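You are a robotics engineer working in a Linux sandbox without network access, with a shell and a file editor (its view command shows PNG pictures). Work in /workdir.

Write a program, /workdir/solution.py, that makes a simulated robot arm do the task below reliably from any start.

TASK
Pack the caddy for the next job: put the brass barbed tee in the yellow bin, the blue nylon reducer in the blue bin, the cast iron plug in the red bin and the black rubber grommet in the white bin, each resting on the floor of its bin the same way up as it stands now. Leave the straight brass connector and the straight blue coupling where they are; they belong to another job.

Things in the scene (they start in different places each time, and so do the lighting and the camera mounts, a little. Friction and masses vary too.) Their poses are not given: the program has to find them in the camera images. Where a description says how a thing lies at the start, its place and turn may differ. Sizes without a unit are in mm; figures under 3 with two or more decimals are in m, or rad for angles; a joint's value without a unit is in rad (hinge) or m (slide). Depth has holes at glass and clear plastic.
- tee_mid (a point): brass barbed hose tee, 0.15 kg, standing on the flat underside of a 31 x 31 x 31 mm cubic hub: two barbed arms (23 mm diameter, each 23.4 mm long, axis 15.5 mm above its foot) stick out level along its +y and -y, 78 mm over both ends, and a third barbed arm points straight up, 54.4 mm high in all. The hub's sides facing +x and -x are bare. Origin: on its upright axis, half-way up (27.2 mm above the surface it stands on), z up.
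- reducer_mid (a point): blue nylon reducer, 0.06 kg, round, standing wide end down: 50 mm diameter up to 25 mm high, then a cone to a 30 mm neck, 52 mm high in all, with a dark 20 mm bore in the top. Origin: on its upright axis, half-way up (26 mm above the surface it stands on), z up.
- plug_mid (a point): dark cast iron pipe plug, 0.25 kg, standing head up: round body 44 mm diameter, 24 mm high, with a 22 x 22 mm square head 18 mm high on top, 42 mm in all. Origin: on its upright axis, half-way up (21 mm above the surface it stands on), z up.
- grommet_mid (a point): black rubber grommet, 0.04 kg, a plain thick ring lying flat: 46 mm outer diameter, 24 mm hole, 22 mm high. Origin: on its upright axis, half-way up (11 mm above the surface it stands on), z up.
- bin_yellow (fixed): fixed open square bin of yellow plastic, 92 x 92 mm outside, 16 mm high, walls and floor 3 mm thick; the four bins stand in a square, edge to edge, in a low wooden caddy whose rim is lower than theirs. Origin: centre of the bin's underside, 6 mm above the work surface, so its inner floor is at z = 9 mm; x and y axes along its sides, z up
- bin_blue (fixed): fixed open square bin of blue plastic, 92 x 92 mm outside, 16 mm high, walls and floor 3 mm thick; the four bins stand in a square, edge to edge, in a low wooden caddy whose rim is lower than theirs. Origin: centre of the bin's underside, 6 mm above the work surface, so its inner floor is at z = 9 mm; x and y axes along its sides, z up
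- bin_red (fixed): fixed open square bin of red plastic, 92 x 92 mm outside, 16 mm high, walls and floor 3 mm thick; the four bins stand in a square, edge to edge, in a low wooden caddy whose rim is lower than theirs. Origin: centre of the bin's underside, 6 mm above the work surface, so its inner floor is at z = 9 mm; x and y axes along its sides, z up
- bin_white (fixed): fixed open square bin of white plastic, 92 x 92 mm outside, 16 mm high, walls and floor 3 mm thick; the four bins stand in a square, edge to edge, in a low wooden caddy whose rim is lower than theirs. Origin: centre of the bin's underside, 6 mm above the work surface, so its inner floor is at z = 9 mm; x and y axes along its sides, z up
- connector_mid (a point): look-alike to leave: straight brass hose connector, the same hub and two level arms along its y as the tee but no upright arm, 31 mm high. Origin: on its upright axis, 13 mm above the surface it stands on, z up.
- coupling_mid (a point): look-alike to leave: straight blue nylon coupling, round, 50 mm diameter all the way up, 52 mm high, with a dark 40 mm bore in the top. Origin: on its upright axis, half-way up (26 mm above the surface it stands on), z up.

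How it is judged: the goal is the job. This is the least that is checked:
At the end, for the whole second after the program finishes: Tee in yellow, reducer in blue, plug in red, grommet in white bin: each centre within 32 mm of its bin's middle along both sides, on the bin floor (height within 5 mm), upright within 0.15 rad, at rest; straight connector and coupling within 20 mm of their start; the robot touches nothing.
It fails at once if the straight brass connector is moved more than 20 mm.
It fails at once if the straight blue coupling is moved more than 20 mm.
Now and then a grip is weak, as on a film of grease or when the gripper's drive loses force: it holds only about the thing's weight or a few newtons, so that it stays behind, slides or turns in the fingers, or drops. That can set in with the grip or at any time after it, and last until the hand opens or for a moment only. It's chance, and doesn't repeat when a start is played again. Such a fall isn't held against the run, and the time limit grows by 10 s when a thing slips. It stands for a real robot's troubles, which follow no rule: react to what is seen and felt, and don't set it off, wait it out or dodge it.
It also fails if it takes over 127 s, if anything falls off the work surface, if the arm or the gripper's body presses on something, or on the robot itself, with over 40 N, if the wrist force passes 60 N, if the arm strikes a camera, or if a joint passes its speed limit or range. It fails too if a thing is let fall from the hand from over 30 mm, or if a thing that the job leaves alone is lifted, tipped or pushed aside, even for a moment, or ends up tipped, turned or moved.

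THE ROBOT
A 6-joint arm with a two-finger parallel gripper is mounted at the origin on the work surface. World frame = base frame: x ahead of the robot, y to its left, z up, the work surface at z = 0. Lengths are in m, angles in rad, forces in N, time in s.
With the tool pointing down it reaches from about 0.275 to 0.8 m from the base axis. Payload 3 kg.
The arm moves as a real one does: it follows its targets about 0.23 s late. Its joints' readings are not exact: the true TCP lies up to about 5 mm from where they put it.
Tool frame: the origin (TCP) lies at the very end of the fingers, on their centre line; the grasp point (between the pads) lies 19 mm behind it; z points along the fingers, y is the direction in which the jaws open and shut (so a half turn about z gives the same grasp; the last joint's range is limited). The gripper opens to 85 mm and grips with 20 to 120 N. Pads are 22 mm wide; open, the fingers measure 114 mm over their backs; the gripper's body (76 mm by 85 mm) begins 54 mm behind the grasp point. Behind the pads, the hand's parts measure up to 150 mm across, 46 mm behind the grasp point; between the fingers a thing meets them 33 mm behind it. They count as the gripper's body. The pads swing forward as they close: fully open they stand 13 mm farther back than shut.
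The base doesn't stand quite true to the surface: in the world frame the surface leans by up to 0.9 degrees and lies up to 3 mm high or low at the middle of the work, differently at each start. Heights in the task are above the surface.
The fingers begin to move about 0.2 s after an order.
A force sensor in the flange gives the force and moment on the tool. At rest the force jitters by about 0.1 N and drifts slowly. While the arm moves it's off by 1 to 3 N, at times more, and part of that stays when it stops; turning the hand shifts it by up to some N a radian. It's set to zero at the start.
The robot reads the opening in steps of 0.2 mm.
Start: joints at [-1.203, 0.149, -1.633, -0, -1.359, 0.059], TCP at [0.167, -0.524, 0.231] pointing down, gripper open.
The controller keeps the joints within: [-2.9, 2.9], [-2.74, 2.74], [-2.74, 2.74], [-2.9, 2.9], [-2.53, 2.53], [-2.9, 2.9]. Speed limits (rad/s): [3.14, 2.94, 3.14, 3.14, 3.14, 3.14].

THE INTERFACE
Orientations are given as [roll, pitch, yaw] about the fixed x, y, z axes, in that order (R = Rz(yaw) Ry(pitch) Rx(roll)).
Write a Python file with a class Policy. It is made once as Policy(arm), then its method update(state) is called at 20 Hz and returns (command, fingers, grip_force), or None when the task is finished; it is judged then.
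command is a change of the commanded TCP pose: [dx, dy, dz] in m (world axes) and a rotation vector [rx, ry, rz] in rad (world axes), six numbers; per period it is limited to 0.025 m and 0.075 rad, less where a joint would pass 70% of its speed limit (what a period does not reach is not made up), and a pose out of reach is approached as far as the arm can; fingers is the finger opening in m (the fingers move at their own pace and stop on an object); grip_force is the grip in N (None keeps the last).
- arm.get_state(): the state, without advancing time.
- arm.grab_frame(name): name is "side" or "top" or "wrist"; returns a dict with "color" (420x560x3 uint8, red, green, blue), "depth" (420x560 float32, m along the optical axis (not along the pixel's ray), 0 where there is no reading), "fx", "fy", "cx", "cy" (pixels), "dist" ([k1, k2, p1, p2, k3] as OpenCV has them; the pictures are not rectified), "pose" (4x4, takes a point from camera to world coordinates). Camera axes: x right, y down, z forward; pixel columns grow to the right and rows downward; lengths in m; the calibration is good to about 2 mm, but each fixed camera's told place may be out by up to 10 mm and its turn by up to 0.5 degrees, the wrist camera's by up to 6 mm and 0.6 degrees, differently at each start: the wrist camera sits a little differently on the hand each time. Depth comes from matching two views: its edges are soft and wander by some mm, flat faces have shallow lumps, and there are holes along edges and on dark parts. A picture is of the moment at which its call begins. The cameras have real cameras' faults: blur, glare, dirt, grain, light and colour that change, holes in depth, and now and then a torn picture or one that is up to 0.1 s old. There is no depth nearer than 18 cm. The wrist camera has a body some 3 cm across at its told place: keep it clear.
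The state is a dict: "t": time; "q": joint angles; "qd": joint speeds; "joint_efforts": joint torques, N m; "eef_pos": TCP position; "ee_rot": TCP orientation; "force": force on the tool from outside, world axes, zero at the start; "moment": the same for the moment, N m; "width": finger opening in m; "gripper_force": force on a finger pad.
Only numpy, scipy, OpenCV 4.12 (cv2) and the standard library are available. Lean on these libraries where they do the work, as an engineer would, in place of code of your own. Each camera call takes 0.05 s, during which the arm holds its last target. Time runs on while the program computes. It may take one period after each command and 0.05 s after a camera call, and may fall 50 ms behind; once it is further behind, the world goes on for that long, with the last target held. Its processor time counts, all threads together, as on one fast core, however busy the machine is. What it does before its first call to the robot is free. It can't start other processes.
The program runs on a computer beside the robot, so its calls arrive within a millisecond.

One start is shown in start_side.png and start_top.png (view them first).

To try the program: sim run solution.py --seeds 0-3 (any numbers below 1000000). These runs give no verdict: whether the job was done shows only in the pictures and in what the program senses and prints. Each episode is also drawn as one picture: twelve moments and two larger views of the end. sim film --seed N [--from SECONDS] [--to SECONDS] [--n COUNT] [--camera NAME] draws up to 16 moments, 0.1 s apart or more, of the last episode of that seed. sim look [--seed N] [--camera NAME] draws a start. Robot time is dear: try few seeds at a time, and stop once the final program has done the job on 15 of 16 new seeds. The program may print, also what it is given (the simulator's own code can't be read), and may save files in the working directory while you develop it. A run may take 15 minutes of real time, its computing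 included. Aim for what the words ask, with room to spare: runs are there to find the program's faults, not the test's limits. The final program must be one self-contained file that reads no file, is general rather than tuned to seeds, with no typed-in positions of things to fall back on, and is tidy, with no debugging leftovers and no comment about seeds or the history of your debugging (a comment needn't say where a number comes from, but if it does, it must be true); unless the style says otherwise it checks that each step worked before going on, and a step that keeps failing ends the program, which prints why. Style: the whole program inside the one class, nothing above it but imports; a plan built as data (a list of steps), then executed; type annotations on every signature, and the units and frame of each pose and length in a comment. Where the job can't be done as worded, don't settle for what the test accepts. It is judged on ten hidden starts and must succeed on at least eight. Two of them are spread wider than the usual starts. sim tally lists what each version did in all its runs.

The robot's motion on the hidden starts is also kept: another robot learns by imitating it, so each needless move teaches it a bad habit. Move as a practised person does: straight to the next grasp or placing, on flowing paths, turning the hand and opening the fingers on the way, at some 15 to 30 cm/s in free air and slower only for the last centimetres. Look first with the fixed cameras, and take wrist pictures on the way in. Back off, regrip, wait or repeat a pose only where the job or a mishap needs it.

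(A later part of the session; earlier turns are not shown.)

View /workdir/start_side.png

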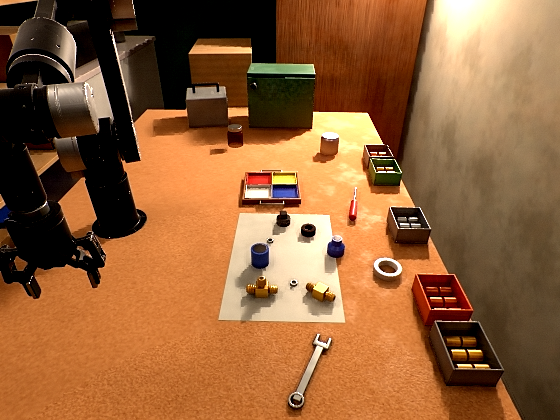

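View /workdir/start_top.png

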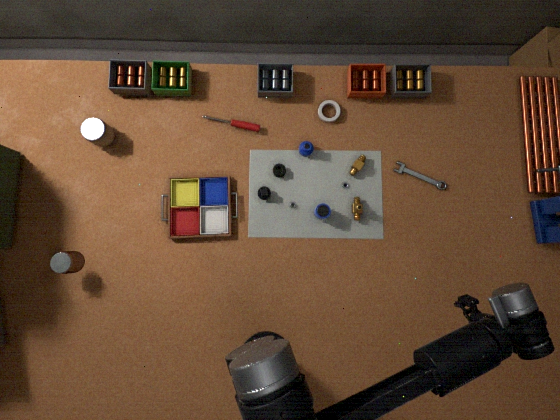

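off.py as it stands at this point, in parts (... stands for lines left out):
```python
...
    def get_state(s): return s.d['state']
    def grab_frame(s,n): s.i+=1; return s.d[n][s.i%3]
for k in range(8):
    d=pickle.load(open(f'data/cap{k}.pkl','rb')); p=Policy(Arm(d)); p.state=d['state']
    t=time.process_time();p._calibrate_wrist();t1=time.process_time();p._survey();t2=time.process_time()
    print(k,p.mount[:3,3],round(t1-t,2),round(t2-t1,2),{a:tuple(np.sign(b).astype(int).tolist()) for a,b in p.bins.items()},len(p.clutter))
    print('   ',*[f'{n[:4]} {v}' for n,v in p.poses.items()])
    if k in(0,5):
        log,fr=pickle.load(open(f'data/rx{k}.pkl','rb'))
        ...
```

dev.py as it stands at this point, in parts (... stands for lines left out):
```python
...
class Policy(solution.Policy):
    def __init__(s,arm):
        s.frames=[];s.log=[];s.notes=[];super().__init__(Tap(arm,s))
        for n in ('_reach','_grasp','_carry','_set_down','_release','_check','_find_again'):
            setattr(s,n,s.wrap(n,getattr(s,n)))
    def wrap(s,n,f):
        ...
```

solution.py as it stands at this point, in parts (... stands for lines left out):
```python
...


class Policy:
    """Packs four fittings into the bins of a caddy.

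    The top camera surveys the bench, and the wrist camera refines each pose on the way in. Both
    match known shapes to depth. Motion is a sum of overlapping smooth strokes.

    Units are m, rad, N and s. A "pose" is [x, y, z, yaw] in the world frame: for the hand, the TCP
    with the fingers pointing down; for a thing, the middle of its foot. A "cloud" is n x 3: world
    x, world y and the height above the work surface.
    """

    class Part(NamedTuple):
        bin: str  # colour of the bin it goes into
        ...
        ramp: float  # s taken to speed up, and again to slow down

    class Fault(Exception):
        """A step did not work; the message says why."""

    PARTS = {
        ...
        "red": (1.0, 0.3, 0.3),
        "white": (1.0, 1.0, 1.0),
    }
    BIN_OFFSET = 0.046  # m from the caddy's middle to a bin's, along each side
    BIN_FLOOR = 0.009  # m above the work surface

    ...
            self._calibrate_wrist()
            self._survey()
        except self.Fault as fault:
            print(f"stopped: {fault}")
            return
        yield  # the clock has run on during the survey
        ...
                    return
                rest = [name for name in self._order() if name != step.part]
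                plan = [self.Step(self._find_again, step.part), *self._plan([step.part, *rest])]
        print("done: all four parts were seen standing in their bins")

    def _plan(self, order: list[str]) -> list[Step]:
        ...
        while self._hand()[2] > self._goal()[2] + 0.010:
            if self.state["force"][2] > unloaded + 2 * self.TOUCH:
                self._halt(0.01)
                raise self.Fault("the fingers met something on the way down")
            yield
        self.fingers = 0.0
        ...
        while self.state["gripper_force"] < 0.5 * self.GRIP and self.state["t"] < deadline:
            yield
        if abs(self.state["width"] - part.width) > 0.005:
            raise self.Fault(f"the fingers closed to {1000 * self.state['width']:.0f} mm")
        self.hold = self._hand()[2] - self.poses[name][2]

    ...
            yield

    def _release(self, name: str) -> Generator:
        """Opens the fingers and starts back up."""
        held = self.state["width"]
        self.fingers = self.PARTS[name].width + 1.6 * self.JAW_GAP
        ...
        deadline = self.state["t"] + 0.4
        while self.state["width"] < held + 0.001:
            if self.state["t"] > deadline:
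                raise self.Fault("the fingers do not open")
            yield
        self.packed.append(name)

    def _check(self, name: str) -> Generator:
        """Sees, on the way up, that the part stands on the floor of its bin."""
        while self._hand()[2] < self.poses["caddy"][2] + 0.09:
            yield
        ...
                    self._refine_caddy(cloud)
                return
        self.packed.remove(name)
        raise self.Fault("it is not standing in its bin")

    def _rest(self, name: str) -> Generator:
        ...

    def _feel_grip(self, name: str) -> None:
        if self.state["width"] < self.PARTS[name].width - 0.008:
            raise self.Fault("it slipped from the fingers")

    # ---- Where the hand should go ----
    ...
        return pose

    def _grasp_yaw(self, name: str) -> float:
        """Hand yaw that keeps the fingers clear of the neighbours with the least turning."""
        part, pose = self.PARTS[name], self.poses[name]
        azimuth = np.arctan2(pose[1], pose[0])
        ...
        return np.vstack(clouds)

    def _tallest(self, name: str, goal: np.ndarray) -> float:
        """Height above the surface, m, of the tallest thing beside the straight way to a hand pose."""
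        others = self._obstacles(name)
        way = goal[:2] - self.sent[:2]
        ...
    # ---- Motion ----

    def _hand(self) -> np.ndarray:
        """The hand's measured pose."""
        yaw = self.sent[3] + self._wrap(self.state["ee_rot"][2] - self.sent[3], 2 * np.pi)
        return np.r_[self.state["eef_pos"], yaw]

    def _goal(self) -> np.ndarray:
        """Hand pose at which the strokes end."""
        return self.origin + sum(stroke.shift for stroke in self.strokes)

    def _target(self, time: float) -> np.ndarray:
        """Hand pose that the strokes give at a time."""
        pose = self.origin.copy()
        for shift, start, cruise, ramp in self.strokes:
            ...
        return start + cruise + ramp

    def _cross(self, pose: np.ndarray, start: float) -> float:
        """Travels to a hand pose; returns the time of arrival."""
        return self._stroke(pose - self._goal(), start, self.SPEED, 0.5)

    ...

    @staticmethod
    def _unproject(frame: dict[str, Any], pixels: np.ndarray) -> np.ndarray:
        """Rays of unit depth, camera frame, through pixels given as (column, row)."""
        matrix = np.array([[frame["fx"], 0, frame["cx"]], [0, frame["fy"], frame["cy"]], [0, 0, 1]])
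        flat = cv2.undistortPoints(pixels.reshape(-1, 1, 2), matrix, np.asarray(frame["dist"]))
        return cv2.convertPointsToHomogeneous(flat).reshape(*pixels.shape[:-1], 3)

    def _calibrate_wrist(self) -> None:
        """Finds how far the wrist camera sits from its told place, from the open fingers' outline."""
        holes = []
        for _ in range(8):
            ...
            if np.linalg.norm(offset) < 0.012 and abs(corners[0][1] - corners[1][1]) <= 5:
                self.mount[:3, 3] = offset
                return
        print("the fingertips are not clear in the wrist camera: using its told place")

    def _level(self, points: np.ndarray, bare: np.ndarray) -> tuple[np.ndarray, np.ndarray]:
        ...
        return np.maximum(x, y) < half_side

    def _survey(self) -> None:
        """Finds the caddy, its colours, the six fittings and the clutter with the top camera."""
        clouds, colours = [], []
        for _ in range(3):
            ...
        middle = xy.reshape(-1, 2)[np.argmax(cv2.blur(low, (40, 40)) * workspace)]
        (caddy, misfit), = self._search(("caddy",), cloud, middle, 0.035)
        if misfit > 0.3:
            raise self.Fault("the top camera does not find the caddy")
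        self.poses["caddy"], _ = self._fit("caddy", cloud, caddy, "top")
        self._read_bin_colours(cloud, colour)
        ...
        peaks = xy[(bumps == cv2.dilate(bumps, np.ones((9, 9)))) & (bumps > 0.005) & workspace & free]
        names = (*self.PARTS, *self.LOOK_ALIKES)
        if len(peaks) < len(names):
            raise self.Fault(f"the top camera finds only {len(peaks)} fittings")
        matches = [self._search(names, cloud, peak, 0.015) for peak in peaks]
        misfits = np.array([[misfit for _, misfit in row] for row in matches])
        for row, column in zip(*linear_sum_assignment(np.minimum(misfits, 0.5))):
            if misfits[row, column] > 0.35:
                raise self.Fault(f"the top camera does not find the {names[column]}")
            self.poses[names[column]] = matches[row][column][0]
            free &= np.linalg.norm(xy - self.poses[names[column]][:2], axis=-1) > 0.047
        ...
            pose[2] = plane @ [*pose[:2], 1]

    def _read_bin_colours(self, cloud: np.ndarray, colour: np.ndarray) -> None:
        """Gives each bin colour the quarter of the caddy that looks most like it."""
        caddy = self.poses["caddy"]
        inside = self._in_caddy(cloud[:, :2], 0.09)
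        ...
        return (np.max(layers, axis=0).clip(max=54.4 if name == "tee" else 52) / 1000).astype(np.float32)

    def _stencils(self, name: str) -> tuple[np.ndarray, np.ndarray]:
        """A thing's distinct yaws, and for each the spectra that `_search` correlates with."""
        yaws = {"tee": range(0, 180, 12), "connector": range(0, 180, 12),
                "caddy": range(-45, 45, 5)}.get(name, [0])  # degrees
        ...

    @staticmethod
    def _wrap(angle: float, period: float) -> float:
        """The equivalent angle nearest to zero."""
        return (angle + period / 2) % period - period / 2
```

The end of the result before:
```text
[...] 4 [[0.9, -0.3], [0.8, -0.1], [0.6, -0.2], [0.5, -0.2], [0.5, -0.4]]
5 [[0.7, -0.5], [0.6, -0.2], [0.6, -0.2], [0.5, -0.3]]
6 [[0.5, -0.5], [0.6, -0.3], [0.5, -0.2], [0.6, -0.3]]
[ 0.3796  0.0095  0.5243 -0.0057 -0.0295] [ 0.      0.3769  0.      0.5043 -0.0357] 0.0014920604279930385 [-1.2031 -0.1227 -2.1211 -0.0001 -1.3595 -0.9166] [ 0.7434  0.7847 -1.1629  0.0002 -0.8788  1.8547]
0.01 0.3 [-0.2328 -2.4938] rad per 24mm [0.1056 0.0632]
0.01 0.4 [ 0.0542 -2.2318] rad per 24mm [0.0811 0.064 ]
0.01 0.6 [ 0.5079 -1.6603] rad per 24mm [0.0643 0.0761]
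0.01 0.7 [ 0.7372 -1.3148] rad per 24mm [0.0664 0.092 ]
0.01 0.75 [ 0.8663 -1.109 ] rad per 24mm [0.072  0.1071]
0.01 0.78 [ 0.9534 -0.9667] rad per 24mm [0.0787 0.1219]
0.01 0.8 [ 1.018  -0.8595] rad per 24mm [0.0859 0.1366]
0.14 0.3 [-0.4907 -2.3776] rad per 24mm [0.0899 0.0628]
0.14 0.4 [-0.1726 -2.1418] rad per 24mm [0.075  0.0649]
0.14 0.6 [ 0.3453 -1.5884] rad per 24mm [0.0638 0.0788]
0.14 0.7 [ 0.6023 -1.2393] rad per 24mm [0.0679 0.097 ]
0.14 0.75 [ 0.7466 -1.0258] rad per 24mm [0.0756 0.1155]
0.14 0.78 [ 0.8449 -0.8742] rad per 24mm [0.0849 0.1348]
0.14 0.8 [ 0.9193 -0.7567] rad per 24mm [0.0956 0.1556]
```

```bash
cd /workdir; cat > solution.py <<'E'
from typing import Any, Callable, Iterator, NamedTuple, Optional

import cv2
import numpy as np
from scipy import fft
from scipy.ndimage import map_coordinates
from scipy.optimize import least_squares, linear_sum_assignment
from scipy.spatial.transform import Rotation


class Policy:
    """Packs four fittings into the bins of a caddy.

    The top camera surveys the bench and the wrist camera refines each pose on the way in; both
    match the things' known shapes to depth. Motion is a sum of overlapping smooth strokes.

    Units are m, rad, N and s. A "pose" is [x, y, z, yaw] in the world frame: for the hand, the TCP
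    with the fingers pointing down; for a thing, the middle of its foot. A "cloud" is n x 3: world
    x, world y and the height above the work surface. A "surface" is the work surface's plane in the
    world frame, z = surface @ [x, y, 1]. Times are on `clock`, which counts the commands sent.
    """

    class Part(NamedTuple):
        bin: str  # colour of the bin it goes into
        width: float  # m, between the pads
        hold: float  # m from its foot up to the TCP when gripped
        round: bool  # whether any yaw of the hand will grip it

    class Step(NamedTuple):
        action: Callable[[str], Iterator[None]]  # yields once per period, raises Fault on failure
        part: str

    class Stroke(NamedTuple):
        shift: np.ndarray  # change of the hand's pose, m and rad, world frame
        start: float  # s
        cruise: float  # s that the shift would take at full speed
        ramp: float  # s taken to speed up, and again to slow down

    class Fault(Exception):
        """A step did not work; the message says why."""

    PARTS = {
        "tee": Part("yellow", 0.031, 0.009, False),
        "reducer": Part("blue", 0.050, 0.007, True),
        "plug": Part("red", 0.044, 0.007, True),
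        "grommet": Part("white", 0.046, 0.007, True),
    }
    LOOK_ALIKES = ("connector", "coupling")
    BIN_HUES = {  # red, green and blue, as shares of the strongest
        "yellow": (1.0, 0.9, 0.4),
        "blue": (0.4, 0.55, 1.0),
        "red": (1.0, 0.4, 0.4),
        "white": (1.0, 1.0, 1.0),
    }
    BIN_OFFSET = 0.046  # m from the caddy's middle to a bin's, along each side
    BIN_INSIDE = 0.043  # m from a bin's middle to its walls
    BIN_FLOOR = 0.009  # m above the work surface
    BIN_RIM = 0.022  # m above the work surface

    # Corners of the open fingertips that the wrist camera sees, m, tool frame.
    FINGER_MARKS = np.array([[0.0097, -0.0415, -0.013], [0.0100, 0.0526, -0.013]])
    CELL = 0.0025  # m, side of a height map's cell
    FINE = 0.001  # m, side of a cell in a thing's shape
    BLUR = {"top": 0.004, "wrist": 0.002}  # m, softness of edges in depth
    MATCH = 0.15  # share of a thing's depth points that may lie off its shape
    LOOSE_MATCH = 0.8  # the same for a part that has fallen across the caddy's walls

    REACH = (0.275, 0.8)  # m from the base axis
    JAW_GAP = 0.010  # m between a part and each open pad
    SQUEEZE = 0.008  # m by which the opening ordered for a grip is less than the part's width
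    LOOK_HEIGHT = 0.135  # m above the work surface at which the empty hand travels
    CLEARANCE = 0.022  # m between a carried part and what it passes over
    GRIP = 25.0  # N
    TOUCH = 5.0  # N of upward force that counts as contact
    SPEED = 0.27  # m/s across
    CLIMB = 0.20  # m/s up and down
    CREEP = 0.03  # m/s for setting down
    TURN = 1.0  # rad/s
    PERIOD = 0.05  # s
    LAG = 0.3  # s that the arm takes to settle on a target
    TRIES = 5  # failed steps per part that end the program

    def __init__(self, arm: Any) -> None:
        cv2.setNumThreads(1)
        self.arm = arm
        self.shapes = {name: self._draw(name) for name in (*self.PARTS, *self.LOOK_ALIKES, "caddy")}
        self.blurred = {(name, camera): cv2.GaussianBlur(shape, (0, 0), blur / self.FINE)
                        for name, shape in self.shapes.items() for camera, blur in self.BLUR.items()}
        self.bounds = {name: (cv2.erode(shape, self._disc(3)), cv2.dilate(shape, self._disc(3)))
                       for name, shape in self.shapes.items()}
        self.stencils = {name: self._stencils(name) for name in self.shapes}
        self.rays: dict[str, np.ndarray] = {}  # per camera and pixel, of unit depth, camera frame
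        self.mount = np.eye(4)  # from the wrist camera's true frame to its told frame, m

        self.poses: dict[str, np.ndarray] = {}  # pose of each thing
        self.footing = dict.fromkeys(self.shapes, 0.0)  # m from the work surface up to its foot
        self.fixes: dict[str, list[np.ndarray]] = {name: [] for name in self.shapes}  # wrist-seen poses
        self.bins: dict[str, np.ndarray] = {}  # xy of each bin's middle, m, caddy frame
        self.slope = np.zeros(2)  # rise of the work surface along world x and y, m per m
        self.top_error: Optional[np.ndarray] = None  # xy to add to the top camera's, m, world frame
        self.clutter = np.empty((0, 3))  # cloud of everything else on the bench
        self.caddy_views: list[np.ndarray] = []  # clouds
        self.askew: set[str] = set()  # parts that lie across the caddy's walls
        self.packed: set[str] = set()  # parts seen standing in their bins
        self.failures = dict.fromkeys(self.PARTS, 0)

        self.state: dict[str, Any] = {}
        self.clock = 0.0  # s
        self.origin = np.zeros(4)  # hand pose to which the strokes add
        self.sent = np.zeros(4)  # hand pose commanded so far
        self.strokes: list[Policy.Stroke] = []
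        self.arrival = 0.0  # s at which the present crossing ends
        self.fingers = 0.085  # m, opening ordered
        self.hold = 0.0  # m from the held part's foot up to the TCP
        self.sag = 0.0  # m that the held part may have slid down
        self.job = self._run()

    def update(self, state: dict[str, Any]) -> Optional[tuple[list[float], float, float]]:
        self.state = state
        try:
            next(self.job)
        except StopIteration:
            return None
        self.clock += self.PERIOD
        step = self._target(self.clock) - self.sent
        step /= max(1.0, np.linalg.norm(step[:3]) / 0.02, abs(step[3]) / 0.06)  # m, rad per period
        self.sent = self.sent + step
        return [*step[:3], 0.0, 0.0, step[3]], self.fingers, self.GRIP

    # ---- The plan ----

    def _run(self) -> Iterator[None]:
        """Executes the plan. After a failed step it finds the part again and plans what is left."""
        self.origin = self.sent = self._hand()
        self._calibrate_wrist()
        for attempt in range(1, self.TRIES + 1):
            try:
                self._survey()
                break
            except self.Fault as fault:
                if attempt == self.TRIES:
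                    print(f"stopped: {fault}")
                    return

        plan: list[Policy.Step] = []
        while len(self.packed) < len(self.PARTS):
            plan = plan or self._plan()
            action, name = plan.pop(0)
            try:
                yield from action(name)
            except self.Fault as fault:
                print(f"{self.state['t']:.1f} s, {name}: {fault}")
                self._halt(max(self.sent[2], self._hand()[2] + 0.01))
                self.failures[name] += 1
                if self.failures[name] == self.TRIES:
                    print(f"stopped: the {name} failed {self.TRIES} times, last because {fault}")
                    return
                plan = [self.Step(self._find_again, name)]
        yield from self._wait(self._end() + self.LAG)
        print("done: all four parts were seen standing in their bins")

    def _plan(self) -> list[Step]:
        """Steps for the parts still to pack, nearest first. The tee is a close fit, so it goes last,
        when the caddy has been seen best. Each part is checked as the hand leaves for the next."""
        ranks = {name: (not part.round, np.linalg.norm(self.poses[name][:2] - self.sent[:2]))
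                 for name, part in self.PARTS.items() if name not in self.packed}
        order = sorted(ranks, key=ranks.get)
        plan = []
        for previous, name in zip([None, *order], order):
            plan.append(self.Step(self._reach, name))
            if previous:
                plan.append(self.Step(self._check, previous))
            plan += [self.Step(action, name) for action in
                     (self._home_in, self._grip, self._carry, self._set_down, self._release)]
        return [*plan, self.Step(self._check, order[-1])]

    # ---- The steps ----

    def _reach(self, name: str) -> Iterator[None]:
        """Sets off for a pose above the part, once the fingers are about to clear the last one."""
        goal = np.r_[self.poses[name][:2], self.poses[name][2] + self.LOOK_HEIGHT, self._grasp_yaw(name)]
        while self._target(self.clock + 0.1)[2] < self.poses["caddy"][2] + 0.07:
            yield
        self.arrival = self._cross(goal, self.clock)

    def _home_in(self, name: str) -> Iterator[None]:
        """Corrects the course from wrist pictures, and starts down once they agree."""
        self.fingers = self.PARTS[name].width + 2 * self.JAW_GAP
        self.fixes[name] = []
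        yield from self._wait(self.arrival - 0.75)
        descending = False
        while not descending or self._hand()[2] > self.poses[name][2] + 0.1:
            if self._watch(name):
                self._steer(self._grasp_pose(name), descending)
            for _ in range(2):
                if not descending and self._seen(name) and self.clock > self.arrival - 0.45:
                    self._climb(self._grasp_pose(name)[2], self.clock)
                    descending = True
                yield
            if not descending and self.clock > self.arrival + 1.0:
                raise self.Fault("the wrist camera does not see it")

    def _grip(self, name: str) -> Iterator[None]:
        """Comes down round the part and closes the fingers on it."""
        width = self.PARTS[name].width
        unloaded = self.state["force"][2]
        while self._hand()[2] > self._goal()[2] + 0.01:
            if self.state["force"][2] > unloaded + 2 * self.TOUCH or self.clock > self._end() + 1.0:
                raise self.Fault("the fingers met something on the way down")
            yield
        self.fingers = width - self.SQUEEZE
        deadline = self.clock + 0.7
        while self.state["gripper_force"] < self.GRIP / 2 and self.clock < deadline:
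            yield
        if abs(self.state["width"] - width) > 0.005:
            raise self.Fault(f"the fingers closed to {1000 * self.state['width']:.0f} mm")
        self.hold = self._hand()[2] - self.poses[name][2]
        self.sag = 0.01 if name in self.askew else 0.0
        self.askew.discard(name)

    def _carry(self, name: str) -> Iterator[None]:
        """Lifts the part over what lies in the way and takes it to its bin."""
        goal = self._place_pose(name)
        height = self._tallest(name, goal) + self.CLEARANCE + self.hold + self.sag
        if not self._seen("caddy"):
            height = max(height, 0.095)  # m, high enough for the wrist camera to have depth
        goal[2] = height + max(self.poses[name][2] - self.footing[name], self.poses["caddy"][2])
        lifted = self._climb(goal[2], self.clock)
        self.arrival = self._cross(goal, max(self.clock + 0.1, lifted - 0.45))
        while self.clock < self.arrival - 0.4:
            self._feel_grip(name)
            yield

    def _set_down(self, name: str) -> Iterator[None]:
        """Lowers the part, slowly at the end, until it meets the floor of its bin."""
        lowered = self._climb(self._place_pose(name)[2] + 0.014 + self.sag, self.clock)
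        self._climb(self._place_pose(name)[2], max(lowered - 0.25, self.arrival - 0.1), self.CREEP, 0.2)
        forces = []
        while self.clock < self._end() + self.LAG / 2:
            self._feel_grip(name)
            forces.append(self.state["force"][2])
            height = self._hand()[2] - self.poses["caddy"][2]
            if height < 0.06 and forces[-1] > np.median(forces[-12:]) + self.TOUCH:
                self._halt(self._hand()[2])
                return
            if height > 0.075 and not self._seen("caddy") and len(forces) % 2 and self._watch("caddy"):
                self._steer(self._place_pose(name), True)
            yield

    def _release(self, name: str) -> Iterator[None]:
        """Opens the fingers and starts back up."""
        held = self.state["width"]
        self.fingers = self.PARTS[name].width + 1.6 * self.JAW_GAP
        self._put(name, self._hand(), self.BIN_FLOOR)
        self._climb(self.poses["caddy"][2] + self.LOOK_HEIGHT, self.clock + 0.1)
        deadline = self.clock + 0.45
        while self.state["width"] < held + 0.001:
            if self.clock > deadline:
                raise self.Fault("the fingers do not open")
            yield

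    def _check(self, name: str) -> Iterator[None]:
        """Sees, on the way up, that the part stands on the floor of its bin."""
        while self._hand()[2] < self.poses["caddy"][2] + 0.09 and self.clock < self._end() + self.LAG:
            yield
        released = self.poses[name]
        for _ in range(4):
            cloud, _ = self._wrist_cloud(released[:2])
            pose, misfit = self._locate(name, cloud, 0.02)
            yield
            if misfit < self.MATCH:
                if np.linalg.norm(pose[:2] - released[:2]) < 0.003:  # so the picture is not stale
                    self._refine_caddy(cloud)
                if self._inside_bin(name, pose):
                    self.poses[name] = pose
                    self.packed.add(name)
                    return
        raise self.Fault("it is not standing in its bin")

    def _find_again(self, name: str) -> Iterator[None]:
        """After a mishap: looks for the part from above, from higher each time."""
        self.fingers = self.PARTS[name].width + 2 * self.JAW_GAP
        expected = self.poses[name]
        z = expected[2] + self.LOOK_HEIGHT + 0.04 * (self.failures[name] - 1)
        risen = self._climb(z, self.clock + 0.1)
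        back = self._cross(np.r_[expected[:2], z, self.sent[3]], max(self.clock, risen - 0.45))
        yield from self._wait(back + self.LAG / 2)
        for _ in range(2):
            cloud, _ = self._wrist_cloud(expected[:2])
            if any(self._recognise(name, cloud, xy) for xy in self._strays(name, cloud)):
                return
            yield
        cloud, _, _ = self._top_cloud()
        for xy in self._strays(name, cloud)[:1]:
            if self._reachable(xy):
                self._put(name, np.r_[xy, expected[2:]], 0.0)
        raise self.Fault("it is not seen upright below the hand")

    def _feel_grip(self, name: str) -> None:
        """Notes a weak grip, and raises Fault if the fingers have closed past the part's width."""
        if self.state["gripper_force"] < self.GRIP / 2:
            self.sag = 0.008
        if self.state["width"] < self.PARTS[name].width - 0.7 * self.SQUEEZE:
            self._put(name, (self._hand() + self.sent) / 2, 0.0)  # it flies on a little
            raise self.Fault("it slipped from the fingers")

    def _wait(self, time: float) -> Iterator[None]:
        while self.clock < time:
            yield

    # ---- Where things are, and where the hand should go ----

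    def _put(self, name: str, pose: np.ndarray, footing: float) -> None:
        """Records a part at the x, y and yaw of a pose, its foot a footing (m) above the surface."""
        caddy = self.poses["caddy"]
        self.poses[name] = np.r_[pose[:2], caddy[2] + self.slope @ (pose[:2] - caddy[:2]) + footing, pose[3]]
        self.footing[name] = footing

    def _reachable(self, xy: np.ndarray) -> np.ndarray:
        """Which world xy (m) the hand can come down on, allowing for the top camera's error."""
        radius = np.hypot(xy[..., 0], xy[..., 1])
        return (radius > self.REACH[0] - 0.02) & (radius < self.REACH[1] + 0.02)

    def _in_caddy(self, xy: np.ndarray, half_side: float) -> np.ndarray:
        """Which world xy (m) lie in a square of a half side (m) round the caddy's middle."""
        local = np.abs(self._local(xy, self.poses["caddy"]))
        return np.maximum(local[..., 0], local[..., 1]) < half_side

    def _inside_bin(self, name: str, pose: np.ndarray) -> bool:
        """Whether the part's outline, at a pose, lies between the walls of its bin."""
        local = self._local(self._outline(name, pose)[:, :2], self.poses["caddy"])
        return bool(np.abs(local - self.bins[self.PARTS[name].bin]).max() < self.BIN_INSIDE - 0.001)

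    def _outline(self, name: str, pose: np.ndarray) -> np.ndarray:
        """Cloud of a thing's upper faces when it stands at a pose."""
        cells = 3 * np.argwhere(self.shapes[name][::3, ::3] > 0)
        xy = pose[:2] + self._turn((cells - len(self.shapes[name]) // 2) * self.FINE, pose[3])
        return np.c_[xy, self.shapes[name][tuple(cells.T)] + self.footing[name]]

    def _obstacles(self, but: str) -> np.ndarray:
        """Cloud of everything on the bench but one part."""
        return np.vstack([self.clutter] + [self._outline(name, pose)
                                           for name, pose in self.poses.items() if name != but])

    def _tallest(self, name: str, goal: np.ndarray) -> float:
        """Height above the surface, m, of the tallest thing beside the straight way to a hand pose."""
        others = self._obstacles(name)
        way = goal[:2] - self.sent[:2]
        offsets = others[:, :2] - self.sent[:2]
        along = np.clip((offsets * way).sum(1) / max(way @ way, 1e-9), 0, 1)
        beside = np.linalg.norm(offsets - along[:, None] * way, axis=1) < 0.065  # m
        return others[beside, 2].max(initial=self.BIN_RIM)

    def _grasp_yaw(self, name: str) -> float:
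        """Hand yaw that keeps the fingers clear of the neighbours with the least turning."""
        part, pose = self.PARTS[name], self.poses[name]
        azimuth = np.arctan2(pose[1], pose[0])
        turns = (np.linspace(-2.0, 2.0, 41) if part.round
                 else self._wrap(pose[3] - azimuth, np.pi) + np.array([-np.pi, 0.0, np.pi]))
        yaws = azimuth + turns[np.abs(turns) <= 2.0]  # well within the last joint's range
        others = self._obstacles(name)
        others = others[(np.linalg.norm(others[:, :2] - pose[:2], axis=1) < 0.11) & (others[:, 2] > 0.01)]
        # m from the tool's axis to the back of a finger, which is thicker higher up
        backs = part.width / 2 + self.JAW_GAP + 0.01 + 0.3 * others[:, 2]
        present = self._goal()[3]
        costs = []
        for yaw in yaws:
            x, y = np.abs(self._turn(others[:, :2] - pose[:2], -yaw)).T
            gap = np.hypot(np.maximum(x - 0.014, 0), np.maximum(y - backs, 0)).min(initial=0.025)  # m
            to_diagonal = self._wrap(yaw - self.poses["caddy"][3] - np.pi / 4, np.pi / 2)
            costs.append(abs(yaw - present) + abs(to_diagonal) + 0.5 * abs(yaw - azimuth) - 150 * gap)
        return yaws[np.argmin(costs)]

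    def _grasp_pose(self, name: str) -> np.ndarray:
        """Hand pose that grips the part, at the yaw nearest to the planned one."""
        part, pose = self.PARTS[name], self.poses[name]
        hold = part.hold
        if self._in_caddy(pose[:2], 0.1):  # the fingertips must stay above the walls
            hold = max(hold, self.BIN_RIM - self.footing[name])
        yaw = self._goal()[3]
        return np.r_[pose[:2], pose[2] + hold, yaw if part.round else yaw + self._wrap(pose[3] - yaw, np.pi)]

    def _place_pose(self, name: str) -> np.ndarray:
        """Hand pose that stands the held part in its bin, with jaws and tee along the diagonals.
        It lies a little too low, by the doubt about the floor's height."""
        caddy = self.poses["caddy"]
        offset = self._turn(self.bins[self.PARTS[name].bin], caddy[3])
        x, y = caddy[:2] + offset
        floor = caddy[2] + self.slope @ offset + self.BIN_FLOOR - (0.001 if self._seen("caddy") else 0.005)
        easy = np.clip(self._goal()[3], np.arctan2(y, x) - 1.3, np.arctan2(y, x) + 1.3)
        return np.array([x, y, floor + self.hold, easy + self._wrap(caddy[3] + np.pi / 4 - easy, np.pi / 2)])

    # ---- Motion ----

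    def _hand(self) -> np.ndarray:
        """The hand's measured pose."""
        yaw = self.sent[3] + self._wrap(self.state["ee_rot"][2] - self.sent[3], 2 * np.pi)
        return np.r_[self.state["eef_pos"], yaw]

    def _goal(self) -> np.ndarray:
        """Hand pose at which the strokes end."""
        return self.origin + sum(stroke.shift for stroke in self.strokes)

    def _end(self) -> float:
        """Time at which the strokes end."""
        return max((start + cruise + ramp for _, start, cruise, ramp in self.strokes), default=0.0)

    def _target(self, time: float) -> np.ndarray:
        """Hand pose that the strokes give at a time."""
        pose = self.origin.copy()
        for shift, start, cruise, ramp in self.strokes:
            run = self._ramped(time - start, ramp) - self._ramped(time - start - cruise, ramp)
            pose += shift * run / cruise
        return pose

    @staticmethod
    def _ramped(time: float, ramp: float) -> float:
        """Integral up to a time of a rate that rises smoothly from 0 to 1 within the ramp's time."""
        rising = min(max(time, 0.0), ramp)
        return rising / 2 - ramp / (2 * np.pi) * np.sin(np.pi * rising / ramp) + max(time - ramp, 0.0)

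    def _stroke(self, shift: np.ndarray, start: float, speed: float, ramp: float) -> float:
        """Adds a stroke at a speed in m/s; returns the time at which it ends."""
        cruise = max(np.linalg.norm(shift[:3]) / speed, abs(shift[3]) / self.TURN, self.PERIOD)
        self.strokes.append(self.Stroke(shift, start, cruise, ramp))
        return start + cruise + ramp

    def _cross(self, pose: np.ndarray, start: float) -> float:
        """Travels to a hand pose; returns the time of arrival."""
        return self._stroke(pose - self._goal(), start, self.SPEED, 0.5)

    def _climb(self, z: float, start: float, speed: float = CLIMB, ramp: float = 0.3) -> float:
        """Moves up or down to a world z (m); returns the time of arrival."""
        return self._stroke(np.array([0.0, 0.0, z - self._goal()[2], 0.0]), start, speed, ramp)

    def _steer(self, pose: np.ndarray, with_height: bool) -> None:
        """Bends the present motion so that it ends at a hand pose."""
        shift = (pose - self._goal()) * [1, 1, with_height, 1]
        end = self._stroke(shift, self.clock, self.SPEED / 3, 0.25)
        if np.linalg.norm(shift[:2]) > self.JAW_GAP / 2:
            self.arrival = max(self.arrival, end)

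    def _halt(self, z: float) -> None:
        """Drops all strokes and stays where commanded, at a world z (m)."""
        self.origin = np.r_[self.sent[:2], z, self.sent[3]]
        self.strokes = []

    # ---- Cameras ----

    def _grab(self, camera: str) -> dict[str, Any]:
        frame = self.arm.grab_frame(camera)
        self.state = self.arm.get_state()
        return frame

    @staticmethod
    def _unproject(frame: dict[str, Any], pixels: np.ndarray) -> np.ndarray:
        """Rays of unit depth, camera frame, through pixels given as (column, row)."""
        matrix = np.array([[frame["fx"], 0, frame["cx"]], [0, frame["fy"], frame["cy"]], [0, 0, 1]])
        flat = cv2.undistortPoints(np.float32(pixels).reshape(-1, 1, 2), matrix, np.asarray(frame["dist"]))
        return cv2.convertPointsToHomogeneous(flat).reshape(*pixels.shape[:-1], 3)

    def _points(self, camera: str, frame: dict[str, Any]) -> np.ndarray:
        """World xyz (m) of each pixel, NaN without depth; of every second pixel for the wrist camera."""
        stride, mount = (2, self.mount) if camera == "wrist" else (1, np.eye(4))
        if camera not in self.rays:
            pixels = np.dstack(np.indices(frame["depth"].shape)[::-1])
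            self.rays[camera] = self._unproject(frame, pixels[::stride, ::stride])
        depth = frame["depth"][::stride, ::stride, None]
        return cv2.transform(self.rays[camera] * np.where(depth > 0, depth, np.nan), (frame["pose"] @ mount)[:3])

    @staticmethod
    def _level(points: np.ndarray, bare: np.ndarray) -> tuple[np.ndarray, np.ndarray]:
        """Cloud and surface from world xyz (m), of which those flagged are mostly bare bench."""
        sample = points[bare][::max(1, bare.sum() // 1500)].astype(float)
        if len(sample) < 100:
            return np.empty((0, 3)), np.zeros(3)
        terms = np.c_[sample[:, :2], np.ones(len(sample))]
        errors = np.abs(sample[:, 2] - np.median(sample[:, 2]))
        for _ in range(5):
            keep = errors <= 2 * np.median(errors)
            surface = np.linalg.lstsq(terms[keep], sample[keep, 2], rcond=None)[0]
            errors = np.abs(sample[:, 2] - terms @ surface)
        x, y, z = points.T
        return np.c_[x, y, z - x * surface[0] - y * surface[1] - surface[2]], surface

    def _wrist_cloud(self, near: np.ndarray) -> tuple[np.ndarray, np.ndarray]:
        """Takes a wrist picture: the cloud round a world xy (m), and the surface."""
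        points = self._points("wrist", self._grab("wrist"))
        points = points[np.hypot(points[..., 0] - near[0], points[..., 1] - near[1]) < 0.2]
        return self._level(points, ~self._in_caddy(points[:, :2], 0.115))

    def _top_cloud(self) -> tuple[np.ndarray, np.ndarray, np.ndarray]:
        """Takes three top pictures: the cloud of the bench ahead, the surface and the points' colours."""
        frames = [self._grab("top") for _ in range(3)]
        points = np.array([self._points("top", frame) for frame in frames])
        x, y, z = np.moveaxis(points, -1, 0)
        keep = (x > 0.1) & (np.hypot(x, y) < self.REACH[1] + 0.12) & (np.abs(z) < 0.15)
        cloud, surface = self._level(points[keep], np.abs(z[keep]) < 0.04)
        if self.top_error is not None:
            cloud[:, :2] += self.top_error
        return cloud, surface, np.array([frame["color"] for frame in frames])[keep]

    def _calibrate_wrist(self) -> None:
        """Finds how far the wrist camera sits from its told place, from the open fingers' outline."""
        holes = [self._grab("wrist")["depth"] == 0 for _ in range(2)]
        for _ in range(self.TRIES):
            frame = self._grab("wrist")
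            holes.append(frame["depth"] == 0)
            # The fingers are too near to have depth: they are the large hole that stays.
            steady = cv2.morphologyEx(np.uint8(np.all(holes[-3:], axis=0)), cv2.MORPH_OPEN, np.ones((5, 9)))
            _, labels = cv2.connectedComponents(steady)
            hand = labels == labels[-10, labels.shape[1] // 2]
            corners = []
            for left in (110, 315):  # pixel columns that run through each fingertip's hole
                top = int(np.median(hand[230:-15, left:left + 25].argmax(0))) + 230
                corners.append([np.median(hand[top + 3:top + 11, left:].argmin(1)) + left, top])
            rays = self._unproject(frame, np.array(corners))
            world = Rotation.from_euler("xyz", self.state["ee_rot"]).apply(self.FINGER_MARKS)
            told = (world + self.state["eef_pos"] - frame["pose"][:3, 3]) @ frame["pose"][:3, :3]
            seen = rays * (told[1, 0] - told[0, 0]) / (rays[1, 0] - rays[0, 0])  # m, camera frame
            offset = (told - seen).mean(0)
            if np.linalg.norm(offset) < 0.013 and abs(corners[0][1] - corners[1][1]) <= 5:
                self.mount[:3, 3] = offset
                self._points("wrist", frame)  # works out the rays while the arm is still at rest
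                return
        print("the fingertips are not clear in the wrist camera: using its told place")

    def _survey(self) -> None:
        """Finds the caddy, its colours, the six fittings and the clutter with the top camera."""
        cloud, surface, colours = self._top_cloud()
        heights, xy = self._overview(cloud)
        low = np.float32((heights > 0.006) & (heights < 0.03))
        middle = xy.reshape(-1, 2)[np.argmax(cv2.blur(low, (40, 40)) * self._reachable(xy))]
        (caddy, error), = self._search(("caddy",), cloud, middle, 0.035)
        if error > 0.28:
            raise self.Fault("the top camera does not find the caddy")
        self.poses = {"caddy": self._fit("caddy", cloud, caddy, "top")[0]}
        self._read_bin_colours(cloud, colours)

        free = ~self._in_caddy(xy, 0.11)
        peaks = self._peaks(heights * free, xy)
        names = (*self.PARTS, *self.LOOK_ALIKES)
        if len(peaks) < len(names):
            raise self.Fault(f"the top camera finds only {len(peaks)} fittings")
        matches = [self._search(names, cloud, peak, 0.015) for peak in peaks]
        errors = np.array([[error for _, error in row] for row in matches])
        for row, column in zip(*linear_sum_assignment(np.minimum(errors, 0.5))):
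            if errors[row, column] > 0.35:
                raise self.Fault(f"the top camera does not find the {names[column]}")
            pose = self.poses[names[column]] = matches[row][column][0]
            free &= np.linalg.norm(xy - pose[:2], axis=-1) > 0.047
        self.clutter = np.dstack([xy, heights])[free & (heights > 0.01)]
        self.slope = surface[:2]
        for pose in self.poses.values():
            pose[2] = surface @ [*pose[:2], 1]

    def _read_bin_colours(self, cloud: np.ndarray, colours: np.ndarray) -> None:
        """Gives each bin colour the quarter of the caddy that looks most like it."""
        inside = self._in_caddy(cloud[:, :2], 0.09)
        local = self._local(cloud[inside, :2], self.poses["caddy"])
        quarters = self.BIN_OFFSET * np.array([[1, 1], [1, -1], [-1, 1], [-1, -1]])
        hues = np.array([colours[inside][np.abs(local - quarter).max(1) < 0.032].mean(0)
                         for quarter in quarters])
        hues /= hues.max(1, keepdims=True) + 1e-6
        costs = np.square(np.array(list(self.BIN_HUES.values()))[:, None] - hues).sum(-1)
        self.bins = dict(zip(self.BIN_HUES, quarters[linear_sum_assignment(costs)[1]]))

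    def _watch(self, name: str) -> bool:
        """Looks for a thing in a wrist picture; True if that has updated its pose."""
        prior = self.poses[name]
        cloud, surface = self._wrist_cloud(prior[:2])
        pose, misfit = self._locate(name, cloud, 0.035)
        if misfit > (self.LOOSE_MATCH if name in self.askew else self.MATCH):
            return False
        self.fixes[name].append(np.r_[pose[:2], surface @ [*pose[:2], 1] + self.footing[name], pose[3]])
        agreed = self._agreed(name)
        if agreed is None:
            return False
        if self.top_error is None:  # the first fix shows the top camera's error, which all things share
            shift = (agreed - prior) * [1, 1, 1, 0]
            self.top_error = shift[:2]
            self.poses = {other: pose + shift for other, pose in self.poses.items()}
            self.clutter[:, :2] += self.top_error
        self.poses[name] = agreed
        return True

    def _agreed(self, name: str) -> Optional[np.ndarray]:
        """Mean pose of the latest fixes that agree to 3 mm, as a stale or torn picture's will not."""
        for fix in reversed(self.fixes[name]):
            alike = [other for other in self.fixes[name] if np.linalg.norm(other[:3] - fix[:3]) < 0.003]
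            if len(alike) >= 2:
                return np.mean(alike[-3:], axis=0)
        return None

    def _seen(self, name: str) -> bool:
        """Whether the wrist camera has settled a thing's pose."""
        return self._agreed(name) is not None

    def _refine_caddy(self, cloud: np.ndarray) -> None:
        """Fits the caddy to all the close views so far."""
        self.caddy_views.append(cloud[self._in_caddy(cloud[:, :2], 0.11) & (cloud[:, 2] < 0.025)])
        pose, misfit = self._fit("caddy", np.vstack(self.caddy_views), self.poses["caddy"], "wrist")
        if misfit < self.MATCH:
            self.poses["caddy"] = pose

    def _strays(self, name: str, cloud: np.ndarray) -> np.ndarray:
        """World xy (m) of the bumps in a cloud that nothing but the part accounts for, largest first."""
        heights, xy = self._overview(cloud[cloud[:, 2] < 0.09])
        expected, _ = self._overview(self._obstacles(name))
        return self._peaks(np.maximum(heights - cv2.dilate(expected, self._disc(1)), 0), xy)[:3]

    def _recognise(self, name: str, cloud: np.ndarray, xy: np.ndarray) -> bool:
        """Whether the part stands near a world xy (m): on the bench, in a bin or across the caddy's
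        walls. If so it is recorded there, and counts as packed if it has landed as it should."""
        prior, prior_footing = self.poses[name], self.footing[name]
        at_caddy = self._in_caddy(xy, 0.125)
        trials = []
        for footing in (0.0, self.BIN_FLOOR, 0.016, self.BIN_RIM) if at_caddy else (0.0,):
            self._put(name, np.r_[xy, prior[2:]], footing)
            trials.append((*self._locate(name, cloud, 0.02), footing))
        pose, misfit, footing = trials[np.argmin([misfit for _, misfit, _ in trials])]
        if misfit > (self.LOOSE_MATCH if at_caddy else self.MATCH):
            self.poses[name], self.footing[name] = prior, prior_footing
            return False
        self._put(name, pose, footing)
        if footing == self.BIN_FLOOR and misfit < self.MATCH and self._inside_bin(name, pose):
            self.packed.add(name)
        elif at_caddy:
            self.askew.add(name)
        return True

    # ---- Shapes ----

    def _draw(self, name: str) -> np.ndarray:
        """A thing's height seen from above, m, in cells of side FINE along x and y of its own frame.
        The level arms of tee and connector lie along x, so the hand grips the tee at its yaw."""
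        half = 140 if name == "caddy" else 60
        x, y = np.abs(np.mgrid[-half:half + 1, -half:half + 1]).astype(float)  # mm, like the sizes below
        radius, square = np.hypot(x, y), np.maximum(x, y)
        arms = (x < 39) * (y < 11.5) * (15.5 + np.sqrt(np.maximum(11.5 ** 2 - y ** 2, 0)))
        walls = (square > 88.5) | (np.minimum(x, y) < 3.5)
        layers = {
            "tee": [arms, 31 * (square < 15.5), 54.4 * (radius < 11.5)],
            "connector": [arms, 31 * (square < 15.5)],
            "reducer": [(radius < 25) * (50 - radius), 52 * (radius < 15)],
            "coupling": [52 * (radius < 25)],
            "plug": [24 * (radius < 22), 42 * (radius < 12.4)],
            "grommet": [22 * (radius < 23) * (radius > 12)],
            "caddy": [(square < 92.5) * np.where(walls, 22, 9), 20 * (square > 92) * (square < 100)],
        }[name]
        return np.float32(np.max(layers, axis=0) / 1000)

    def _stencils(self, name: str) -> tuple[np.ndarray, np.ndarray]:
        """A thing's distinct yaws, and for each the spectra that `_search` correlates with."""
        yaws = {"tee": range(0, 180, 12), "connector": range(0, 180, 12),
                "caddy": range(-45, 45, 5)}.get(name, [0])  # degrees
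        side = 144 if name == "caddy" else 72  # cells
        shape, middle = self.blurred[name, "top"], len(self.shapes[name]) // 2
        margin = cv2.dilate(np.float32(self.shapes[name] > 0), self._disc(12))
        layers = []
        for yaw in yaws:
            warp = cv2.getRotationMatrix2D((middle, middle), yaw, self.FINE / self.CELL)
            warp[:, 2] += side // 2 - middle
            heights, mask = (cv2.warpAffine(image, warp, (side, side)) for image in (shape, margin))
            terms = np.array([mask, -2 * mask * heights, mask * heights ** 2])
            layers.append(fft.ifftshift(terms / terms[2].sum(), axes=(1, 2)))
        return np.radians(yaws), fft.rfft2(np.array(layers)).conj()

    @staticmethod
    def _map(cloud: np.ndarray, middle: np.ndarray, side: int, cell: float) -> tuple[np.ndarray, np.ndarray]:
        """Square height map (m) of a cloud round a world xy (m), and which of its cells are known.
        The side is in cells, the cell in m."""
        rows, columns = (np.rint((cloud[:, axis] - middle[axis]) / cell).astype(np.int32) + side // 2
                         for axis in (0, 1))
        inside = (rows >= 0) & (rows < side) & (columns >= 0) & (columns < side)
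        index = rows[inside] * side + columns[inside]
        sums = (np.bincount(index, weights, side ** 2) for weights in (None, cloud[inside, 2]))
        count, total = (cv2.GaussianBlur(np.float32(image).reshape(side, side), (0, 0), 0.8) for image in sums)
        known = np.float32(count > 0.1)
        return known * total / (count + 1e-6), known

    def _overview(self, cloud: np.ndarray) -> tuple[np.ndarray, np.ndarray]:
        """Height map (m) of all the arm can reach, in 5 mm cells, and each cell's world xy (m)."""
        side, cell = 360, 0.005
        return self._map(cloud, np.zeros(2), side, cell)[0], cell * (np.dstack(np.indices((side, side))) - side // 2)

    def _peaks(self, heights: np.ndarray, xy: np.ndarray) -> np.ndarray:
        """World xy (m) of the fitting-sized bumps in an overview, largest first."""
        bumps = cv2.GaussianBlur(heights, (0, 0), 3.0)
        peaks = (bumps == cv2.dilate(bumps, self._disc(5))) & (bumps > 0.004) & self._reachable(xy)
        return xy[peaks][np.argsort(-bumps[peaks])]

    def _search(self, names: tuple[str, ...], cloud: np.ndarray, middle: np.ndarray, doubt: float
                ) -> list[tuple[np.ndarray, float]]:
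        """For each thing, its best pose within a doubt (m) of a world xy (m), and the squared error
        there as a share of its shape's: 1 on bare bench, 0.3 where nothing is seen."""
        side = self.stencils[names[0]][1].shape[-2]
        heights, known = self._map(cloud, middle, side, self.CELL)
        scene = fft.rfft2(np.array([heights ** 2, heights, 0.3 + 0.7 * known]))
        half = round(doubt / self.CELL)
        near = slice(side // 2 - half, side // 2 + half + 1)
        matches = []
        for name in names:
            yaws, spectra = self.stencils[name]
            errors = fft.irfft2((spectra * scene).sum(1))[:, near, near]
            turn, *cells = np.unravel_index(errors.argmin(), errors.shape)
            xy = middle + (np.array(cells) - half) * self.CELL
            matches.append((np.r_[xy, 0.0, yaws[turn]], errors.min()))
        return matches

    def _fit(self, name: str, cloud: np.ndarray, guess: np.ndarray, camera: str) -> tuple[np.ndarray, float]:
        """A thing's pose refined in x, y and yaw, and the share of the points there that lie more than
        4 mm off its shape."""
        local = self._local(cloud[:, :2], guess)
        x, y = np.abs(local).T
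        near = {"caddy": np.maximum(x, y) < 0.108,
                "tee": (x < 0.044) & (y < 0.022)}.get(name, np.hypot(x, y) < 0.031)
        if (cloud[near, 2] > 0.012).sum() < 100:
            return guess, 1.0
        stride = max(1, near.sum() // (2500 if name == "caddy" else 800))
        local, heights = local[near][::stride], cloud[near, 2][::stride]
        turns = name in ("caddy", "tee")

        def above(change: np.ndarray, shape: np.ndarray) -> np.ndarray:
            """Height (m) of each point above a shape moved by x, y (m, guess's frame) and yaw."""
            xy = self._turn(local - change[:2], -change[2] if turns else 0.0)
            return heights - map_coordinates(shape, xy.T / self.FINE + len(shape) // 2, float, order=1)

        scales = [0.001, 0.001, 0.02] if turns else [0.001, 0.001]
        change = least_squares(above, np.zeros(len(scales)), args=(self.blurred[name, camera],),
                               loss="soft_l1", f_scale=0.003, x_scale=scales, ftol=1e-3, max_nfev=10).x
        lowest, highest = self.bounds[name]
        misfit = np.mean((above(change, lowest) < -0.004) | (above(change, highest) > 0.004))
        return guess + [*self._turn(change[:2], guess[3]), 0.0, change[2] if turns else 0.0], misfit

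    def _locate(self, name: str, cloud: np.ndarray, doubt: float) -> tuple[np.ndarray, float]:
        """A thing's pose in a wrist cloud, within a doubt (m) of where it is thought to be, and its
        misfit as `_fit` gives it."""
        prior, footing = self.poses[name], self.footing[name]
        if footing:  # leave out the caddy's walls and measure from the part's foot
            cloud = cloud[(cloud[:, 2] < self.BIN_FLOOR + 0.004) | (cloud[:, 2] > self.BIN_RIM + 0.003)]
            cloud[:, 2] = np.maximum(cloud[:, 2] - footing, 0)
        (guess, error), = self._search((name,), cloud, prior[:2], doubt)
        if error > 0.28:
            return prior, 1.0
        yaw = prior[3] + self._wrap(guess[3] - prior[3], np.pi / 2 if name == "caddy" else np.pi)
        return self._fit(name, cloud, np.r_[guess[:2], prior[2], yaw], "wrist")

    # ---- Geometry ----

    @staticmethod
    def _disc(radius: int) -> np.ndarray:
        """Round kernel with a radius in cells."""
        return cv2.getStructuringElement(cv2.MORPH_ELLIPSE, (2 * radius + 1, 2 * radius + 1))

    def _local(self, xy: np.ndarray, pose: np.ndarray) -> np.ndarray:
        """World xy (m) in the frame of a pose."""
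        return self._turn(xy - pose[:2], -pose[3])

    @staticmethod
    def _turn(xy: np.ndarray, angle: float) -> np.ndarray:
        """Level vectors turned about z."""
        cos, sin = np.cos(angle), np.sin(angle)
        return np.stack([cos * xy[..., 0] - sin * xy[..., 1], sin * xy[..., 0] + cos * xy[..., 1]], -1)

    @staticmethod
    def _wrap(angle: float, period: float) -> float:
        """The equivalent angle nearest to zero."""
        return (angle + period / 2) % period - period / 2
E
sed -i "s/'_reach','_grasp',/'_reach','_home_in','_grip',/" dev.py
cat > off.py <<'E'
import pickle,time,numpy as np,sys,glob
from solution import Policy
np.set_printoptions(precision=3,suppress=True,linewidth=190)
class Arm:
    def __init__(s,d): s.d=d;s.i=0
    def get_state(s): return s.d['state']
    def grab_frame(s,n): s.i+=1; return s.d[n][s.i%3]
class P(Policy):
    def _search(s,names,*a):
        r=super()._search(names,*a); s.E.append([e for _,e in r]); return r
for k in range(8):
    d=pickle.load(open(f'data/cap{k}.pkl','rb')); p=P(Arm(d)); p.state=d['state'];p.E=[]
    t=time.process_time();p._calibrate_wrist();t1=time.process_time();p._survey();t2=time.process_time()
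    print(k,p.mount[:3,3]*1000,round(t1-t,2),round(t2-t1,2),{a:tuple(np.sign(b).astype(int).tolist()) for a,b in p.bins.items()},len(p.clutter))
    E=np.sort(np.array(p.E[1:]),0);print('   caddy',p.E[0],len(E),'best',E[0],'second',E[1])
    print('   ',*[f'{n[:4]} {v}' for n,v in p.poses.items()])
E
OPENBLAS_NUM_THREADS=1 python3 off.py
```

```text
0 [-1.202 -5.301  2.07 ] 0.02 0.56 {'yellow': (1, -1), 'blue': (1, 1), 'red': (-1, 1), 'white': (-1, -1)} 1379
   caddy [np.float32(0.07880917)] 11 best [0.041 0.038 0.038 0.077 0.038 0.026] second [0.104 0.105 0.158 0.401 0.158 0.068]
    cadd [ 0.554  0.24   0.01  -0.2  ] coup [ 0.502 -0.325  0.005  0.   ] redu [ 0.643 -0.328  0.005  0.   ] tee [ 0.445 -0.235  0.006  1.676] conn [ 0.58  -0.13   0.007  1.257] plug [ 0.718 -0.037  0.007  0.   ] grom [0.465 0.085 0.009 0.   ]
1 [ 0.281 -2.139  3.59 ] 0.01 0.41 {'yellow': (1, -1), 'blue': (-1, -1), 'red': (1, 1), 'white': (-1, 1)} 1801
   caddy [np.float32(0.08745406)] 11 best [0.034 0.025 0.037 0.134 0.046 0.076] second [0.1   0.098 0.171 0.528 0.132 0.128]
    cadd [0.463 0.289 0.    0.029] coup [ 0.6   -0.312  0.003  0.   ] redu [ 0.705 -0.113  0.004  0.   ] tee [0.625 0.085 0.003 0.   ] plug [ 0.4   -0.318  0.     0.   ] conn [ 0.475 -0.16   0.001  1.885] grom [ 0.548 -0.122  0.002  0.   ]
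2 [ 0.568  0.837 -2.797] 0.01 0.62 {'yellow': (-1, 1), 'blue': (-1, -1), 'red': (1, -1), 'white': (1, 1)} 1745
   caddy [np.float32(0.09224084)] 13 best [0.039 0.014 0.032 0.114 0.071 0.065] second [0.14  0.128 0.148 0.486 0.124 0.088]
    cadd [ 0.515  0.234 -0.005 -0.172] coup [ 0.453 -0.32  -0.003  0.   ] redu [ 0.468 -0.125 -0.004  0.   ] tee [ 0.43  -0.03  -0.004  1.257] plug [ 0.495 -0.212 -0.004  0.   ] conn [ 0.555 -0.007 -0.005  2.094] grom [ 0.68  -0.168 -0.006  0.   ]
3 [-0.362 -5.761 -1.401] 0.02 0.71 {'yellow': (-1, 1), 'blue': (1, -1), 'red': (1, 1), 'white': (-1, -1)} 1469
   caddy [np.float32(0.111745484)] 14 best [0.049 0.022 0.036 0.086 0.051 0.025] second [0.083 0.117 0.168 0.324 0.139 0.123]
    cadd [ 0.597  0.229  0.006 -0.167] coup [ 0.48  -0.143  0.001  0.   ] redu [0.685 0.    0.004 0.   ] tee [ 0.403 -0.365 -0.002  0.   ] plug [ 0.51  -0.02   0.003  0.   ] conn [ 0.667 -0.12   0.003  2.094] grom [ 0.615 -0.182  0.002  0.   ]
4 [ 4.848 -4.335  0.57 ] 0.01 0.41 {'yellow': (-1, -1), 'blue': (1, -1), 'red': (-1, 1), 'white': (1, 1)} 1691
   caddy [np.float32(0.086910814)] 11 best [0.057 0.015 0.019 0.113 0.049 0.072] second [0.112 0.11  0.16  0.514 0.11  0.092]
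    cadd [0.464 0.276 0.006 0.181] coup [ 0.735 -0.003  0.     0.   ] redu [0.54  0.018 0.003 0.   ] tee [ 0.477 -0.26   0.002  0.419] plug [ 0.64  -0.028  0.001  0.   ] conn [ 0.448 -0.393  0.002  2.513] grom [ 0.43  -0.138  0.004  0.   ]
5 [-0.939  3.354  0.086] 0.01 0.51 {'yellow': (1, 1), 'blue': (-1, 1), 'red': (-1, -1), 'white': (1, -1)} 1566
   caddy [np.float32(0.06640383)] 12 best [0.047 0.044 0.039 0.117 0.037 0.058] second [0.079 0.116 0.107 0.407 0.107 0.108]
    cadd [ 0.587  0.249  0.002 -0.091] coup [ 0.622 -0.173 -0.004  0.   ] redu [ 0.44  -0.15  -0.003  0.   ] tee [ 0.52  -0.25  -0.005  0.209] conn [ 0.413 -0.025 -0.002  2.723] plug [ 0.545 -0.052 -0.002  0.   ] grom [ 0.568 -0.357 -0.006  0.   ]
6 [-1.324 -2.98   5.676] 0.01 0.51 {'yellow': (-1, 1), 'blue': (1, 1), 'red': (1, -1), 'white': (-1, -1)} 1595
   caddy [np.float32(0.09880662)] 13 best [0.037 0.03  0.026 0.119 0.042 0.088] second [0.126 0.109 0.155 0.504 0.128 0.139]
    cadd [ 0.577  0.144  0.004 -0.051] coup [ 0.417 -0.338  0.007  0.   ] redu [ 0.715 -0.062  0.003  0.   ] tee [ 0.673 -0.26   0.004  2.723] plug [ 0.602 -0.055  0.004  0.   ] conn [0.388 0.05  0.005 2.723] grom [ 0.468 -0.083  0.005  0.   ]
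7 [ 2.26  -2.243  1.766] 0.01 0.5 {'yellow': (-1, -1), 'blue': (1, -1), 'red': (1, 1), 'white': (-1, 1)} 1762
   caddy [np.float32(0.078125305)] 11 best [0.068 0.034 0.025 0.092 0.024 0.074] second [0.093 0.12  0.135 0.328 0.128 0.09 ]
    cadd [ 0.5    0.147  0.004 -0.091] coup [ 0.64  -0.045  0.004  0.   ] redu [ 0.482 -0.062  0.002  0.   ] tee [ 0.497 -0.258  0.     1.257] plug [ 0.523 -0.432 -0.001  0.   ] conn [ 0.625 -0.285  0.002  2.932] grom [ 0.562 -0.083  0.003  0.   ]
```

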